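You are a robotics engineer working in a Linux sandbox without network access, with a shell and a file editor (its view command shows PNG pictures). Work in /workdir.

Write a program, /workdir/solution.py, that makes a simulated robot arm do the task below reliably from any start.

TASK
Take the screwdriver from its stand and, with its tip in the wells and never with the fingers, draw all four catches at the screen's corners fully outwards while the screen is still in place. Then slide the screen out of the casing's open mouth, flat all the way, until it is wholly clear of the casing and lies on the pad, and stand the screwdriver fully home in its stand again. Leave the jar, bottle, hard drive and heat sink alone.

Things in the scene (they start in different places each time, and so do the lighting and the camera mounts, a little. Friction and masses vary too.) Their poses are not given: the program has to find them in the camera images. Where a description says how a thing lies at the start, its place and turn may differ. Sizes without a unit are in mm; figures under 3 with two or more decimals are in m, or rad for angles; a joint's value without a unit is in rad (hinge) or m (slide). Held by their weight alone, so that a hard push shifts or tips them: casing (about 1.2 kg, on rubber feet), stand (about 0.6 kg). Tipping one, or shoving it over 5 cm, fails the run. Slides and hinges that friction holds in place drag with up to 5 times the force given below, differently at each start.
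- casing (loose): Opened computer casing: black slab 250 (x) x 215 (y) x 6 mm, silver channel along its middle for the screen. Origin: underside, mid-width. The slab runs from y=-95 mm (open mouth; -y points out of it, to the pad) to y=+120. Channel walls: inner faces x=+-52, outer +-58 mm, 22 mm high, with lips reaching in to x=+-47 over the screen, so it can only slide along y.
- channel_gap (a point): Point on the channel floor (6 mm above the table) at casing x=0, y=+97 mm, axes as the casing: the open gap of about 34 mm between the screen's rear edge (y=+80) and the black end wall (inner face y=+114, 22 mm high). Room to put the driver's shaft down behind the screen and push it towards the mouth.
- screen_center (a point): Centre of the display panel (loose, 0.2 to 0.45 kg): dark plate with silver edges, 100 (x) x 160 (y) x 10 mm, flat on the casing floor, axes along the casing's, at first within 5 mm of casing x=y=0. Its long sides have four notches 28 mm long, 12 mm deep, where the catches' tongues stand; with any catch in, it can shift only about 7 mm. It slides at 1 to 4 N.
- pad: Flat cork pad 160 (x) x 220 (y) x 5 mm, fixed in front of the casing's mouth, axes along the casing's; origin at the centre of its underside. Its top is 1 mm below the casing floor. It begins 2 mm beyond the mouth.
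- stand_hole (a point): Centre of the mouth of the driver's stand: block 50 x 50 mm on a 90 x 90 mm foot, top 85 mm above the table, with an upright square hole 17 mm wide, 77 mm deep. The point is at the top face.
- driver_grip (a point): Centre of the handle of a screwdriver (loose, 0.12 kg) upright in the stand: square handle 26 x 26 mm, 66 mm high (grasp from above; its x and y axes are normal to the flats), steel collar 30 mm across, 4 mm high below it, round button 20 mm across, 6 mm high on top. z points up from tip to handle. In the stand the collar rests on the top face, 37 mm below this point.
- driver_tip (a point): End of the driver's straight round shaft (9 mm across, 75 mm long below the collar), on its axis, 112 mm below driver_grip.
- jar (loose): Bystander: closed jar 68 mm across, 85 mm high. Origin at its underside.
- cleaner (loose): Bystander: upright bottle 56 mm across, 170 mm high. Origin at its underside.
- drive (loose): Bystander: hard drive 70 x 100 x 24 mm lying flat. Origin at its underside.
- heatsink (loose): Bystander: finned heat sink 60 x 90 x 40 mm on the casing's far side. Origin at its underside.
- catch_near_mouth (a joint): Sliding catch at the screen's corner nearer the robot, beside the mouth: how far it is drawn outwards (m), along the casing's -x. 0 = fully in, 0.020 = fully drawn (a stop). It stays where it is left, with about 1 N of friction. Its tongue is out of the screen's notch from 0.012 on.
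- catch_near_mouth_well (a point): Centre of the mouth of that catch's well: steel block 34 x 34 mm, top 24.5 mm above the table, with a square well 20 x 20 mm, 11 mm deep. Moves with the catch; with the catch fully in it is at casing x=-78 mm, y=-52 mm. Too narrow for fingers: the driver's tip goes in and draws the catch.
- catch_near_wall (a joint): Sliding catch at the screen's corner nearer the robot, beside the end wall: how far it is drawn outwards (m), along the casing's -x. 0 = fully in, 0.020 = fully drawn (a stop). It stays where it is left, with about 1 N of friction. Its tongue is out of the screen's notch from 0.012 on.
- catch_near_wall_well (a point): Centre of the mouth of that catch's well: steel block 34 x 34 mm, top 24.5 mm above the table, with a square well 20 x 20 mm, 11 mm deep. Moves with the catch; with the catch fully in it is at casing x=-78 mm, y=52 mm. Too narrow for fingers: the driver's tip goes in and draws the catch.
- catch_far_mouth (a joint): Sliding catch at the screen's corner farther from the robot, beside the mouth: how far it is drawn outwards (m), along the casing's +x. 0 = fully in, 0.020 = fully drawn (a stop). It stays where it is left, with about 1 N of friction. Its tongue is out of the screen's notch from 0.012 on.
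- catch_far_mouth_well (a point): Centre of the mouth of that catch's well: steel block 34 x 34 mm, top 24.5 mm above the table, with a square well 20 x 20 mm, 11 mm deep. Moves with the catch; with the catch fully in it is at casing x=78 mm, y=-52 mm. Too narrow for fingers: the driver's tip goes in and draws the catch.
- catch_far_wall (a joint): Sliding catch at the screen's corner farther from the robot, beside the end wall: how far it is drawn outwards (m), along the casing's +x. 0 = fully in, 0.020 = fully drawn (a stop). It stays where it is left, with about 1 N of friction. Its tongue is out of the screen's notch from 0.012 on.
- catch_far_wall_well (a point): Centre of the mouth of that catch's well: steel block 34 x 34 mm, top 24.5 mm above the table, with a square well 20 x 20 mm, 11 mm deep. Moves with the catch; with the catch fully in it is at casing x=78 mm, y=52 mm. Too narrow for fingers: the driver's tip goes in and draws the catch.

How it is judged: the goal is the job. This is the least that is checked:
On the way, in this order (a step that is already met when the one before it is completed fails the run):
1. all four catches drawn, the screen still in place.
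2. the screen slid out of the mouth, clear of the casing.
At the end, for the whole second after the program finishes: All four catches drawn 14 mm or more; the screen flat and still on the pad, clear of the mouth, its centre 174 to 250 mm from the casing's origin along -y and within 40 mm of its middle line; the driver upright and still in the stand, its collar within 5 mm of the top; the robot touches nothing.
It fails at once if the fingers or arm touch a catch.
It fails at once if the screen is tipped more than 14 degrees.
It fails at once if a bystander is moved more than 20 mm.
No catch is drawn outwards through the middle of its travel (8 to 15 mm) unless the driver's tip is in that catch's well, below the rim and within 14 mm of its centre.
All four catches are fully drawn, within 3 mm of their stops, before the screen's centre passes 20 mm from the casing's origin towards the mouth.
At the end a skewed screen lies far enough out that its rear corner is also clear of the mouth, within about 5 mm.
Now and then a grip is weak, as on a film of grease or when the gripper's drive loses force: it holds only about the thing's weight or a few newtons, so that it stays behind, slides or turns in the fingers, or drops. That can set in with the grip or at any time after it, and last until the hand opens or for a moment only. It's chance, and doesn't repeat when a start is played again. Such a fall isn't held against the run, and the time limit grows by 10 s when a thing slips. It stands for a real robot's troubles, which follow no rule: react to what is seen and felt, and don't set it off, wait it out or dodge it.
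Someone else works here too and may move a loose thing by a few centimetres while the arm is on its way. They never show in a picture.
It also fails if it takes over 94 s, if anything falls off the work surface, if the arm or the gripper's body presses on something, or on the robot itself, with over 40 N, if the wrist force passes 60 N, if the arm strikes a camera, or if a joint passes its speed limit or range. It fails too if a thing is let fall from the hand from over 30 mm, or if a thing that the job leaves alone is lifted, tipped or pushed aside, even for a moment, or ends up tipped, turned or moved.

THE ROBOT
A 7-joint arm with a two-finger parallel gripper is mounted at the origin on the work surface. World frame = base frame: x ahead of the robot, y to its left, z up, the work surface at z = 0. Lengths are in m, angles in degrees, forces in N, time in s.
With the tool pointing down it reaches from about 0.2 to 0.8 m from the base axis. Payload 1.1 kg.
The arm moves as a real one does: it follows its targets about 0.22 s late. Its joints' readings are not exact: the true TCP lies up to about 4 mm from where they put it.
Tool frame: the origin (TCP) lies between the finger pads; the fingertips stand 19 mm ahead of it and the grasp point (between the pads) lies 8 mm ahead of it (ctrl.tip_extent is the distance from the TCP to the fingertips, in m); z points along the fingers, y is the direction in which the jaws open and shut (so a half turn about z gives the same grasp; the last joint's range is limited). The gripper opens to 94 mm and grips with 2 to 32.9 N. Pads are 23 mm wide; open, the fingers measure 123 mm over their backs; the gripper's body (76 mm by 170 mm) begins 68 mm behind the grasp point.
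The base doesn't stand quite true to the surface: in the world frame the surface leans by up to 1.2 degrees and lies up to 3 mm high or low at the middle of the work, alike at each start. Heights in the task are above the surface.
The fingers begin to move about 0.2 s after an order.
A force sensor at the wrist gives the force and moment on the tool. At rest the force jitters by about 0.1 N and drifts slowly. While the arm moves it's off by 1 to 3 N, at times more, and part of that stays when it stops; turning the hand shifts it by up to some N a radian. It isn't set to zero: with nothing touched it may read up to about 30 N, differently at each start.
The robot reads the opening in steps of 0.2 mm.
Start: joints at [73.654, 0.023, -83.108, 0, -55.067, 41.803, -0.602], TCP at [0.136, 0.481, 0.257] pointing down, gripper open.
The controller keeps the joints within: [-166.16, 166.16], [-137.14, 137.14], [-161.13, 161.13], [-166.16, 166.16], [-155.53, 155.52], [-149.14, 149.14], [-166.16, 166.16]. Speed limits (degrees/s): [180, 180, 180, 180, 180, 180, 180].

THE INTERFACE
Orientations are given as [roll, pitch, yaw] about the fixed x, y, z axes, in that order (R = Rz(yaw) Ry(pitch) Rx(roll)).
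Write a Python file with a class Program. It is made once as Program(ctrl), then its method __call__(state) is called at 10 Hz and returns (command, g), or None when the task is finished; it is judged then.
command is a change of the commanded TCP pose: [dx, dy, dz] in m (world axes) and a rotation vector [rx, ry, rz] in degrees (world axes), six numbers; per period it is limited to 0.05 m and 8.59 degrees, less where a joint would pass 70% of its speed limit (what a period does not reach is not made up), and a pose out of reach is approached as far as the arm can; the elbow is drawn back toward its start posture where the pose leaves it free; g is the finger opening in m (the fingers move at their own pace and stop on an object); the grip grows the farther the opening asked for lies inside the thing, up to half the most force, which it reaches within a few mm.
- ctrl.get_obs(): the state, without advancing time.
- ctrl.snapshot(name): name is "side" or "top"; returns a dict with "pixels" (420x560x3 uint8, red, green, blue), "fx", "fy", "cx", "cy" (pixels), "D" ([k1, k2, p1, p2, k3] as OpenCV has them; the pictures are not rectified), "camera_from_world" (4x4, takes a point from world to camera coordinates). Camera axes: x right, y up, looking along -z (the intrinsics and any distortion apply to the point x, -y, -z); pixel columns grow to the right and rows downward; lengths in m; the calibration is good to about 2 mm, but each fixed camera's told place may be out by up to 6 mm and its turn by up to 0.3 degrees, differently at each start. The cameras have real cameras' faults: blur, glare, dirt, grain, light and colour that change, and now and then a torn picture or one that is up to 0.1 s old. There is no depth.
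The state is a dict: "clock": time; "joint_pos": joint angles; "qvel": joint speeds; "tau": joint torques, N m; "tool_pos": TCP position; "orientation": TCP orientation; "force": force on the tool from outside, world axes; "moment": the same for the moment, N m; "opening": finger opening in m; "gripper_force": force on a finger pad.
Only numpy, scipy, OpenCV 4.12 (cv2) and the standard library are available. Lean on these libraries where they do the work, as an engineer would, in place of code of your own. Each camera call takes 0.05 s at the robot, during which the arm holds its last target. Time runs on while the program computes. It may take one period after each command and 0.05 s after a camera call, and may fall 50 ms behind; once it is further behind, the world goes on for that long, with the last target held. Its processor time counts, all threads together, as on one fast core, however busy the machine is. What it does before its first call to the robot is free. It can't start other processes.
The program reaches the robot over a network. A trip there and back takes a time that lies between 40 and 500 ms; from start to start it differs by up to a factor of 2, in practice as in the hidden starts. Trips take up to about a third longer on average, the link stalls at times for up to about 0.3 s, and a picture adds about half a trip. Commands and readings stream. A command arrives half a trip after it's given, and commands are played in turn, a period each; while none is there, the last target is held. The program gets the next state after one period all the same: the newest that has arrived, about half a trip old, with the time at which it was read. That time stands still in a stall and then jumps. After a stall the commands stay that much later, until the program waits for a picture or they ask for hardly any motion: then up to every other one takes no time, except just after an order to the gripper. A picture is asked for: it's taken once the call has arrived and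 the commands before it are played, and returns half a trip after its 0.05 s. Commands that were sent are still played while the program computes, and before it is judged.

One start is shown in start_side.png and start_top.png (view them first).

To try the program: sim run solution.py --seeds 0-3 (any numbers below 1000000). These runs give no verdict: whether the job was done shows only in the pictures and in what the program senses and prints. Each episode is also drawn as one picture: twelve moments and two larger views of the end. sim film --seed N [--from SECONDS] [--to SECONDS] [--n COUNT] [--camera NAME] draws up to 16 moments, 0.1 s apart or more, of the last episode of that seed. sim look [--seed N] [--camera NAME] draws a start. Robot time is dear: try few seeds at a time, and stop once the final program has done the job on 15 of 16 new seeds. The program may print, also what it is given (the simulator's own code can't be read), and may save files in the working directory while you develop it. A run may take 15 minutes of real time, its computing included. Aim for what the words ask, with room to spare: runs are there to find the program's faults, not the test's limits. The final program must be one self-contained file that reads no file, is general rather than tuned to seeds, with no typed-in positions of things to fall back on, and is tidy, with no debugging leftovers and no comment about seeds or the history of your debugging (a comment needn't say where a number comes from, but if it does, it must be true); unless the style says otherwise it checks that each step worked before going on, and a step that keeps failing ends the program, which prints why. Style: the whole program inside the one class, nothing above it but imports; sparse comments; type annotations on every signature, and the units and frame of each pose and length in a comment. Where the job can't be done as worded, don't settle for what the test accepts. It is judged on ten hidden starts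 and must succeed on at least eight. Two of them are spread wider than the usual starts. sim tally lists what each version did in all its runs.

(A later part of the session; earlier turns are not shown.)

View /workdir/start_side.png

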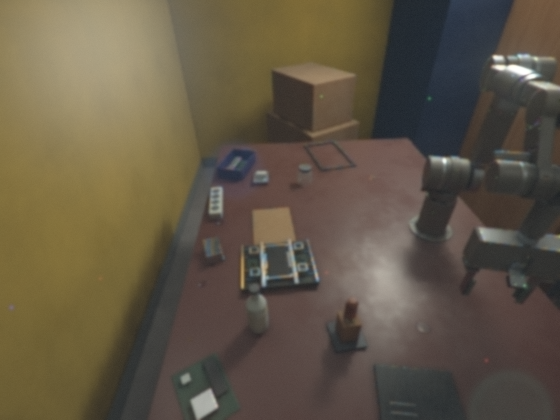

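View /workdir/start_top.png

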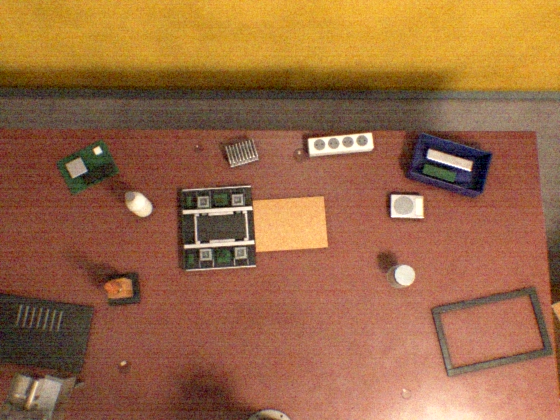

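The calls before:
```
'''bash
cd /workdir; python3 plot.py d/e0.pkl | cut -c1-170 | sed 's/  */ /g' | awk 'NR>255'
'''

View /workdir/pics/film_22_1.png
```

```text
28.38 up [ 511.65 171.64 141.64] [ 9.73 25.76 4.86] [ -2.23 -11.37 -1.20] [ -4.75 -0.51 0.01] 34.8 16.4
28.48 up [ 514.54 178.54 148.35] [ 12.83 35.63 -1.85] [ -3.35 -11.77 -0.93] [ -4.72 -0.46 0.05] 34.8 16.4
28.58 up [ 518.05 189.45 150.26] [ 15.30 41.50 -3.76] [ -2.05 -11.86 -1.47] [ -4.68 -0.27 -0.00] 34.8 16.4
28.68 up [ 523.63 203.84 149.29] [ 14.94 41.74 -2.79] [ -1.93 -11.33 -0.79] [ -4.43 -0.48 0.05] 34.8 16.4
28.78 up [ 528.98 219.28 148.47] [ 13.27 36.65 -1.97] [ -3.41 -11.83 -0.47] [ -4.37 -0.47 0.05] 34.8 16.4
28.88 up [ 534.24 234.22 148.24] [ 9.41 25.64 -1.74] [ -3.75 -11.69 -1.11] [ -4.23 -0.57 0.08] 34.8 16.4
28.98 up [ 538.59 246.57 148.03] [ 5.06 13.29 -4.97] [ -1.68 -10.54 -1.11] [ -4.05 -0.61 0.01] 34.8 16.4
29.08 up [ 541.42 254.47 147.35] [ 2.23 5.39 -11.85] [ -2.30 -10.60 -0.66] [ -4.15 -0.59 0.05] 34.8 16.4
29.18 up [ 542.69 258.07 145.15] [ 0.96 1.79 -17.21] [ -2.31 -11.30 -0.85] [ -4.18 -0.58 0.05] 34.8 16.4
29.28 up [ 543.34 259.41 141.54] [ 0.31 0.44 -17.04] [ -3.46 -11.56 -1.22] [ -4.46 -0.14 0.05] 34.8 16.4
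29.38 up [ 546.22 261.06 138.08] [ -2.57 -1.21 -13.58] [ -2.28 -11.18 -0.49] [ -4.28 -0.74 0.02] 34.8 16.4
29.48 up [ 545.73 260.94 132.57] [ -2.08 -1.08 -8.07] [ -2.29 -10.65 -1.27] [ -4.32 -0.44 -0.01] 34.8 16.4
29.58 up [ 544.60 260.48 128.52] [ -0.95 -0.62 -4.02] [ -2.89 -10.80 -1.22] [ -4.40 -0.39 0.03] 34.8 16.4
29.68 up [ 544.28 260.39 126.89] [ -0.63 -0.53 -2.39] [ -2.54 -11.03 -1.35] [ -4.36 -0.49 0.01] 34.8 16.4
29.78 up [ 544.16 260.38 126.29] [ -0.51 -0.52 -1.79] [ -2.48 -10.81 -0.88] [ -4.26 -0.48 0.01] 34.8 16.4
29.88 up [ 544.05 260.35 125.94] [ -0.39 -0.50 -1.44] [ -2.37 -11.05 -1.01] [ -4.33 -0.48 -0.00] 34.8 16.4
29.98 up [ 543.97 260.34 125.70] [ -0.31 -0.48 -1.20] [ -2.21 -10.87 -0.92] [ -4.32 -0.45 0.07] 34.8 16.4
30.08 up [ 543.93 260.33 125.55] [ -0.28 -0.48 -1.05] [ -2.36 -11.09 -0.98] [ -4.38 -0.45 -0.02] 34.8 16.4
30.15 px [ 543.93 260.33 125.48] [ 1.13 -0.98 -0.98] [ -2.52 -11.15 -0.83] [ -4.38 -0.51 -0.02] 34.8 16.4
30.15 px [ 543.93 260.33 125.48] [ 2.55 -1.48 -0.98] [ -2.52 -11.15 -0.83] [ -4.38 -0.51 -0.02] 34.8 16.4
30.38 px [ 543.76 260.26 124.53] [ 4.13 -1.91 -0.03] [ -2.21 -10.95 -1.22] [ -4.35 -0.48 0.05] 34.8 16.4
30.48 px [ 543.64 260.19 123.86] [ 5.67 -2.35 0.64] [ -2.38 -11.07 -0.85] [ -4.39 -0.58 0.02] 34.8 16.4
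30.58 px [ 543.47 260.11 122.97] [ 7.25 -2.78 1.53] [ -2.29 -11.43 -0.99] [ -4.33 -0.56 0.01] 34.8 16.4
30.68 px [ 543.86 260.30 122.07] [ 8.27 -3.46 2.43] [ -2.64 -11.20 -0.82] [ -4.34 -0.52 0.04] 34.8 16.4
30.78 px [ 545.30 260.97 122.99] [ 8.24 -4.64 1.51] [ -2.65 -10.57 -1.06] [ -4.34 -0.51 0.05] 34.8 16.4
30.88 px [ 547.39 261.06 124.15] [ 7.57 -5.23 0.35] [ -2.64 -10.96 -0.89] [ -4.27 -0.46 0.11] 34.8 16.4
30.98 px [ 549.60 259.71 124.73] [ 6.77 -4.39 -0.23] [ -2.56 -11.08 -0.78] [ -4.29 -0.49 0.08] 34.8 16.4
31.08 px [ 551.60 258.32 124.98] [ 6.18 -3.50 -0.48] [ -2.46 -11.19 -0.95] [ -4.34 -0.39 -0.01] 34.8 16.4
31.18 px [ 553.38 257.23 125.11] [ 5.82 -2.91 -0.61] [ -2.56 -11.02 -0.94] [ -4.34 -0.51 0.01] 34.8 16.4
31.28 px [ 554.99 256.41 125.20] [ 5.61 -2.60 -0.70] [ -2.55 -10.52 -1.31] [ -4.36 -0.41 -0.00] 34.8 16.4
31.38 px [ 556.51 255.77 125.26] [ 5.51 -2.46 -0.76] [ -2.61 -10.97 -1.13] [ -4.33 -0.49 0.01] 34.8 16.4
31.48 px [ 557.96 255.21 125.29] [ 5.47 -2.41 -0.79] [ -2.84 -11.04 -0.65] [ -4.36 -0.46 0.03] 34.8 16.4
31.58 px [ 559.38 254.70 125.30] [ 5.47 -2.40 -0.80] [ -2.81 -11.01 -1.08] [ -4.35 -0.42 0.02] 34.8 16.4
31.68 px [ 560.79 254.20 125.31] [ 5.47 -2.40 -0.81] [ -2.50 -10.82 -0.95] [ -4.34 -0.46 0.00] 34.8 16.4
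31.78 px [ 562.21 253.70 125.32] [ 5.46 -2.41 -0.82] [ -2.32 -10.79 -1.05] [ -4.32 -0.49 0.01] 34.8 16.4
31.88 px [ 563.62 253.20 125.32] [ 5.47 -2.41 -0.82] [ -2.65 -10.86 -1.08] [ -4.30 -0.50 0.05] 34.8 16.4
31.98 px [ 565.03 252.71 125.32] [ 5.47 -2.42 -0.82] [ -2.57 -10.92 -1.01] [ -4.29 -0.41 0.03] 34.8 16.4
32.08 px [ 566.44 252.20 125.32] [ 5.47 -2.42 -0.82] [ -2.54 -10.90 -0.96] [ -4.40 -0.49 0.10] 34.8 16.4
32.18 px [ 567.85 251.70 125.32] [ 5.47 -2.42 -0.82] [ -2.47 -11.01 -0.75] [ -4.32 -0.41 0.06] 34.8 16.4
32.28 px [ 569.26 251.20 125.32] [ 5.47 -2.43 -0.82] [ -2.38 -11.01 -1.19] [ -4.35 -0.38 -0.01] 34.8 16.4
32.38 px [ 570.68 250.69 125.32] [ 5.47 -2.42 -0.82] [ -2.50 -11.10 -1.00] [ -4.28 -0.42 0.00] 34.8 16.4
32.48 px [ 572.09 250.19 125.33] [ 5.47 -2.42 -0.83] [ -2.51 -10.71 -0.63] [ -4.33 -0.44 0.03] 34.8 16.4
32.58 px [ 573.51 249.68 125.32] [ 5.47 -2.42 -0.82] [ -2.52 -10.92 -0.92] [ -4.40 -0.44 0.04] 34.8 16.4
32.68 px [ 574.92 249.19 125.33] [ 5.47 -2.43 -0.83] [ -2.58 -11.02 -0.77] [ -4.40 -0.35 0.00] 34.8 16.4
32.78 px [ 576.33 248.68 125.32] [ 5.47 -2.42 -0.82] [ -2.54 -11.12 -0.53] [ -4.33 -0.32 -0.04] 34.8 16.4
32.88 px [ 577.74 248.18 125.33] [ 5.47 -2.43 -0.83] [ -2.39 -11.32 -1.06] [ -4.25 -0.38 0.03] 34.8 16.4
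32.98 px [ 579.15 247.67 125.32] [ 5.47 -2.43 -0.82] [ -2.61 -10.99 -0.95] [ -4.39 -0.42 0.04] 34.8 16.4
33.08 px [ 580.57 247.17 125.32] [ 5.47 -2.43 -0.82] [ -2.52 -10.84 -0.81] [ -4.32 -0.42 0.03] 34.8 16.4
33.18 px [ 581.47 246.56 125.22] [ 5.98 -2.32 -0.72] [ -3.34 -10.45 -0.39] [ -3.40 2.73 0.01] 34.8 16.5
33.28 px [ 582.14 245.98 124.97] [ 6.72 -2.24 -0.47] [ -4.75 -9.89 -0.38] [ -2.28 6.24 0.02] 34.8 16.5
33.38 px [ 582.85 245.42 124.75] [ 6.01 -1.68 -0.25] [ -6.58 -9.80 0.04] [ -1.13 10.32 0.04] 34.8 16.6
33.48 px [ 583.67 244.87 124.60] [ 5.19 -1.13 -0.10] [ -8.11 -8.99 0.69] [ 0.14 15.24 0.07] 34.8 16.8
33.58 px [ 584.39 244.32 124.38] [ 4.47 -0.58 0.12] [ -9.02 -9.34 0.57] [ 0.49 17.23 0.15] 34.8 17.0
33.68 px [ 584.90 243.98 124.13] [ 3.96 -0.24 0.37] [ -9.17 -9.15 0.71] [ 0.73 18.25 0.19] 34.8 17.1
33.78 px [ 585.03 243.79 124.08] [ 3.84 -0.06 0.42] [ -9.46 -9.15 0.63] [ 0.92 18.59 0.16] 34.8 17.1
33.88 px [ 585.26 243.75 124.01] [ 3.61 -0.02 0.49] [ -9.38 -9.30 0.46] [ 0.73 18.14 0.20] 34.8 17.1
33.98 b [ 585.31 243.74 124.00] [ 0.61 1.05 0.50] [ -9.46 -9.15 0.50] [ 0.76 18.52 0.16] 34.8 17.1
34.08 b [ 585.31 243.75 124.00] [ -5.87 3.35 0.50] [ -9.35 -9.19 0.48] [ 0.71 18.53 0.16] 34.8 17.1
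34.18 b [ 585.32 243.74 124.01] [ -12.35 5.66 0.49] [ -9.54 -9.11 0.46] [ 0.82 18.55 0.24] 34.8 17.1
34.28 b [ 584.87 243.55 123.68] [ -14.84 6.91 0.82] [ -8.63 -9.07 1.02] [ 0.83 16.14 0.21] 34.8 17.0
34.38 b [ 583.23 243.52 123.58] [ -13.20 6.93 0.92] [ -6.00 -9.98 -0.93] [ -0.43 8.49 0.13] 34.8 16.7
34.48 b [ 580.93 245.68 124.30] [ -10.90 4.78 0.20] [ -2.11 -11.15 -1.19] [ -4.47 -0.58 -0.01] 34.8 16.4
34.58 b [ 577.21 247.81 125.46] [ -7.18 2.64 -0.96] [ -2.66 -11.57 -1.19] [ -4.32 -0.45 0.02] 34.8 16.4
34.68 b [ 574.03 249.24 125.68] [ -4.00 1.22 -1.18] [ -2.47 -11.17 -0.81] [ -4.33 -0.37 0.05] 34.8 16.4
34.78 b [ 572.25 250.16 125.57] [ -2.22 0.29 -1.07] [ -2.14 -10.86 -0.96] [ -4.37 -0.44 -0.01] 34.8 16.4
34.88 b [ 571.27 250.65 125.46] [ -1.25 -0.19 -0.96] [ -2.42 -10.77 -0.92] [ -4.37 -0.52 -0.08] 34.8 16.4
34.98 b [ 570.76 250.86 125.41] [ -0.73 -0.41 -0.91] [ -2.33 -11.25 -1.19] [ -4.39 -0.58 0.04] 34.8 16.4
35.08 b [ 570.48 250.94 125.39] [ -0.46 -0.48 -0.89] [ -2.18 -11.31 -1.04] [ -4.36 -0.51 -0.01] 34.8 16.4
35.18 py [ 570.34 250.95 125.37] [ 0.02 0.45 -0.87] [ -2.34 -11.06 -1.05] [ -4.45 -0.51 0.05] 34.8 16.4
35.28 py [ 570.27 250.97 125.36] [ 0.43 1.37 -0.86] [ -2.42 -11.04 -1.06] [ -4.40 -0.56 0.01] 34.8 16.4
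35.38 py [ 570.15 251.22 125.36] [ 0.88 2.06 -0.86] [ -2.18 -11.14 -0.94] [ -4.43 -0.53 0.05] 34.8 16.4
35.48 py [ 569.93 251.72 125.36] [ 1.44 2.50 -0.86] [ -2.46 -11.34 -0.98] [ -4.45 -0.50 0.02] 34.8 16.4
35.58 py [ 569.67 252.33 125.37] [ 2.04 2.83 -0.87] [ -2.10 -11.44 -0.97] [ -4.46 -0.45 0.05] 34.8 16.4
35.68 py [ 569.24 252.92 125.47] [ 2.80 3.18 -0.97] [ -2.53 -11.43 -1.56] [ -4.46 -0.22 0.05] 34.8 16.4
35.78 py [ 569.92 254.01 126.42] [ 2.46 3.03 -1.92] [ -2.15 -11.11 -1.12] [ -4.42 -0.50 0.10] 34.8 16.4
35.88 py [ 570.55 255.07 126.24] [ 2.16 2.92 -1.74] [ -2.61 -11.34 -0.81] [ -4.35 -0.46 0.03] 34.8 16.4
35.98 py [ 570.80 255.94 125.59] [ 2.25 2.99 -1.09] [ -2.65 -11.53 -0.75] [ -5.04 -0.08 0.02] 34.8 16.4
36.08 py [ 571.52 257.01 125.23] [ 1.86 2.87 -0.73] [ -2.78 -11.59 -0.61] [ -5.72 0.31 0.06] 34.8 16.4
36.18 py [ 572.03 257.98 125.10] [ 1.69 2.83 -0.60] [ -3.10 -12.02 -0.87] [ -6.51 0.84 0.03] 34.8 16.4
36.28 py [ 572.47 258.93 125.05] [ 1.59 2.82 -0.55] [ -3.22 -12.37 -0.91] [ -7.26 1.29 0.07] 34.8 16.4
36.38 py [ 572.86 259.88 125.03] [ 1.53 2.82 -0.53] [ -3.53 -12.55 -1.11] [ -8.04 1.91 0.09] 34.8 16.5
36.48 py [ 573.22 260.82 125.02] [ 1.17 1.88 -0.52] [ -3.39 -12.83 -0.88] [ -8.66 2.49 0.02] 34.8 16.5
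36.58 py [ 573.62 261.76 125.01] [ 0.77 0.94 -0.51] [ -3.58 -12.80 -0.81] [ -9.04 2.59 0.02] 34.8 16.5
36.68 py [ 573.88 262.37 125.02] [ 0.51 0.33 -0.52] [ -3.95 -12.84 -1.05] [ -9.15 3.11 0.06] 34.8 16.5
36.78 py [ 574.31 262.37 125.10] [ 0.08 0.32 -0.60] [ -3.77 -12.90 -1.12] [ -9.35 2.64 0.07] 34.8 16.5
36.88 py [ 574.48 262.53 125.17] [ -0.09 0.17 -0.67] [ -3.65 -12.94 -1.24] [ -9.56 2.65 0.04] 34.8 16.5
36.98 py [ 574.54 262.59 125.20] [ -0.15 0.11 -0.70] [ -3.48 -12.90 -1.15] [ -9.58 2.67 0.05] 34.8 16.5
37.08 b [ 574.61 262.64 125.26] [ -1.09 -2.38 -0.76] [ -3.62 -13.09 -1.24] [ -9.33 2.33 0.00] 34.8 16.5
37.18 b [ 574.68 262.68 125.30] [ -2.78 -6.96 -0.80] [ -3.54 -12.95 -1.17] [ -9.41 2.31 0.08] 34.8 16.5
37.28 b [ 574.68 262.69 125.30] [ -3.65 -9.41 -0.80] [ -3.51 -12.91 -1.23] [ -9.33 2.36 0.02] 34.8 16.5
37.38 b [ 574.68 262.68 125.08] [ -3.65 -9.40 -0.58] [ -2.93 -13.08 -0.16] [ -9.46 1.58 0.03] 34.8 16.5
37.48 b [ 573.57 261.79 124.77] [ -2.54 -8.51 -0.27] [ -2.78 -13.05 -1.29] [ -8.86 -0.07 0.07] 34.8 16.4
37.58 b [ 572.66 259.22 125.02] [ -1.63 -5.94 -0.52] [ -2.56 -12.07 -1.65] [ -6.74 0.02 0.09] 34.8 16.4
37.68 b [ 572.21 256.97 125.39] [ -1.17 -3.69 -0.89] [ -2.66 -11.34 -1.01] [ -5.00 -0.11 0.02] 34.8 16.4
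37.78 b [ 572.14 255.52 125.64] [ -1.10 -2.24 -1.14] [ -2.40 -11.09 -0.89] [ -4.42 -0.48 -0.02] 34.8 16.4
37.88 b [ 571.89 254.51 125.61] [ -0.86 -1.23 -1.11] [ -2.73 -11.11 -0.78] [ -4.38 -0.48 -0.02] 34.8 16.4
37.98 b [ 571.70 253.92 125.49] [ -0.67 -0.64 -0.99] [ -2.31 -11.05 -1.07] [ -4.31 -0.46 0.07] 34.8 16.4
38.08 b [ 571.58 253.62 125.42] [ -0.55 -0.34 -0.92] [ -2.51 -10.94 -0.84] [ -4.27 -0.41 0.08] 34.8 16.4
38.18 py2 [ 571.50 253.47 125.39] [ -0.13 0.75 -0.89] [ -2.47 -11.00 -0.99] [ -4.34 -0.49 -0.00] 34.8 16.4
38.28 py2 [ 571.46 253.43 125.37] [ 0.25 1.73 -0.87] [ -2.35 -10.99 -1.13] [ -4.29 -0.48 -0.01] 34.8 16.4
38.38 py2 [ 571.46 253.43 125.38] [ 0.58 2.67 -0.88] [ -2.28 -11.16 -1.03] [ -4.32 -0.50 0.06] 34.8 16.4
38.48 py2 [ 571.46 253.43 125.38] [ 0.92 3.61 -0.88] [ -2.34 -10.94 -1.10] [ -4.37 -0.49 -0.06] 34.8 16.4
38.58 py2 [ 571.46 253.43 125.38] [ 1.25 4.56 -0.88] [ -2.47 -11.00 -1.01] [ -4.39 -0.55 0.01] 34.8 16.4
38.68 py2 [ 571.10 253.61 125.50] [ 1.95 5.33 -1.00] [ -2.39 -11.02 -1.53] [ -4.27 -0.26 0.01] 34.8 16.4
38.78 py2 [ 572.07 254.21 126.42] [ 1.31 5.67 -1.92] [ -2.04 -11.07 -0.87] [ -4.37 -0.49 0.09] 34.8 16.4
38.88 py2 [ 572.98 254.62 126.23] [ 0.74 6.19 -1.73] [ -2.49 -11.76 -0.98] [ -4.86 -0.72 0.06] 34.8 16.4
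38.98 py2 [ 573.02 256.33 125.59] [ 1.04 5.43 -1.09] [ -2.23 -10.80 -1.00] [ -4.70 -0.33 0.00] 34.8 16.4
39.08 py2 [ 573.26 258.41 125.28] [ 1.13 4.28 -0.78] [ -2.74 -11.52 -0.88] [ -6.24 -0.15 0.05] 34.8 16.4
39.18 py2 [ 573.44 260.10 125.16] [ 1.29 3.54 -0.66] [ -3.16 -12.04 -0.64] [ -7.53 0.12 0.08] 34.8 16.4
39.28 py2 [ 573.72 261.46 125.15] [ 1.35 3.12 -0.65] [ -3.01 -12.74 -0.50] [ -8.52 0.59 -0.02] 34.8 16.4
39.38 py2 [ 573.98 262.61 125.12] [ 1.08 1.98 -0.62] [ -3.05 -12.89 -0.37] [ -9.26 1.10 0.01] 34.8 16.4
39.48 py2 [ 574.27 263.63 125.10] [ 0.79 0.95 -0.60] [ -3.58 -13.02 -0.28] [ -9.53 1.85 0.03] 34.8 16.4
39.58 py2 [ 574.49 264.35 125.08] [ 0.58 0.24 -0.58] [ -3.61 -12.95 -0.38] [ -9.54 2.36 0.04] 34.8 16.5
39.68 py2 [ 574.61 264.68 125.08] [ 0.45 -0.10 -0.58] [ -3.55 -12.83 -0.29] [ -9.41 2.75 -0.03] 34.8 16.5
39.78 py2 [ 574.71 264.83 125.08] [ 0.35 -0.25 -0.58] [ -3.82 -13.01 -0.77] [ -9.27 2.83 0.00] 34.8 16.5
39.88 py2 [ 574.80 264.88 125.10] [ 0.27 -0.30 -0.60] [ -3.74 -13.05 -0.80] [ -9.38 2.86 -0.01] 34.8 16.4
39.98 b [ 574.87 264.91 125.12] [ -0.67 -2.77 -0.62] [ -3.70 -12.90 -1.06] [ -9.37 2.84 -0.03] 34.8 16.5
40.08 b [ 574.93 264.94 125.15] [ -2.35 -7.34 -0.65] [ -3.68 -12.98 -1.06] [ -9.38 2.73 0.03] 34.8 16.4
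40.18 b [ 574.93 264.95 125.15] [ -3.22 -9.78 -0.65] [ -3.51 -12.86 -1.18] [ -9.39 2.74 -0.03] 34.8 16.4
40.28 b [ 575.06 264.99 124.94] [ -3.36 -9.82 3.27] [ -3.14 -12.65 -0.17] [ -9.61 1.83 0.03] 34.8 16.4
40.38 b [ 573.96 264.04 124.79] [ -2.26 -8.88 12.67] [ -2.91 -12.66 -1.22] [ -8.92 0.10 0.06] 34.8 16.5
40.48 b [ 572.98 261.42 126.56] [ -1.27 -6.25 22.94] [ -2.37 -12.29 -1.37] [ -6.62 0.44 -0.01] 34.8 16.4
40.58 b [ 572.40 259.10 130.79] [ -0.69 -3.94 30.75] [ -1.88 -11.16 -1.42] [ -4.59 -0.75 0.01] 34.8 16.4
40.68 b [ 569.50 256.42 136.83] [ 2.20 -1.26 33.97] [ -2.15 -12.24 -1.82] [ -4.57 -0.15 0.05] 34.8 16.4
40.78 b [ 570.39 255.93 148.58] [ 1.31 -0.76 25.92] [ -2.56 -11.73 -1.33] [ -4.39 -0.45 -0.03] 34.8 16.4
40.88 b [ 571.74 256.03 160.79] [ -3.57 1.58 13.70] [ -2.63 -11.32 -0.70] [ -4.34 -0.49 -0.05] 34.8 16.4
40.98 b [ 572.15 256.06 169.06] [ -13.65 8.25 5.39] [ -2.48 -11.56 -1.01] [ -4.27 -0.50 0.04] 34.8 16.4
41.08 b [ 571.12 255.61 172.85] [ -27.08 18.72 1.56] [ -2.60 -11.20 -1.24] [ -4.38 -0.36 0.01] 34.8 16.4
41.18 b [ 568.86 256.94 177.43] [ -42.70 29.78 -3.09] [ -1.60 -11.96 -0.18] [ -4.90 -1.38 0.03] 34.8 16.4
41.28 b [ 559.02 264.16 178.47] [ -52.78 36.36 -4.19] [ -1.11 -11.63 -1.38] [ -4.78 -1.01 -0.03] 34.8 16.4
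41.38 b [ 543.27 275.09 177.13] [ -57.64 39.71 -2.91] [ -1.30 -11.55 -1.24] [ -4.56 -0.66 -0.00] 34.8 16.4
41.48 b [ 524.97 288.15 176.33] [ -59.27 40.45 -2.18] [ -1.65 -10.40 -2.05] [ -4.38 -0.50 0.05] 34.8 16.4
41.58 b [ 505.82 301.81 176.41] [ -57.99 39.18 -2.32] [ -1.87 -11.91 -0.81] [ -4.35 -0.59 0.04] 34.8 16.4
41.68 b [ 486.29 315.54 176.56] [ -52.91 35.47 -2.52] [ -2.51 -12.15 -1.84] [ -4.28 -0.39 0.02] 34.8 16.4
41.78 b [ 467.38 328.63 176.59] [ -43.69 29.09 -2.57] [ -3.34 -10.89 -0.76] [ -4.24 -0.35 0.04] 34.8 16.4
41.88 b [ 450.46 340.23 176.55] [ -30.29 19.93 -2.55] [ -3.42 -11.01 -0.46] [ -4.22 -0.19 0.06] 34.8 16.4
41.98 b [ 436.91 349.56 176.36] [ -16.75 10.59 -2.36] [ -2.47 -11.45 -1.25] [ -4.14 -0.06 0.04] 34.8 16.4
42.08 b [ 427.89 355.69 175.83] [ -7.72 4.47 -1.83] [ -2.44 -10.76 -0.92] [ -4.04 -0.16 -0.03] 34.8 16.4
42.18 b [ 423.36 358.70 175.29] [ -3.19 1.46 -1.29] [ -2.21 -10.95 -0.90] [ -4.24 -0.27 0.01] 34.8 16.4
42.28 b [ 421.57 359.83 174.93] [ -1.40 0.33 -0.93] [ -2.26 -11.29 -0.93] [ -4.30 -0.42 0.02] 34.8 16.4
```

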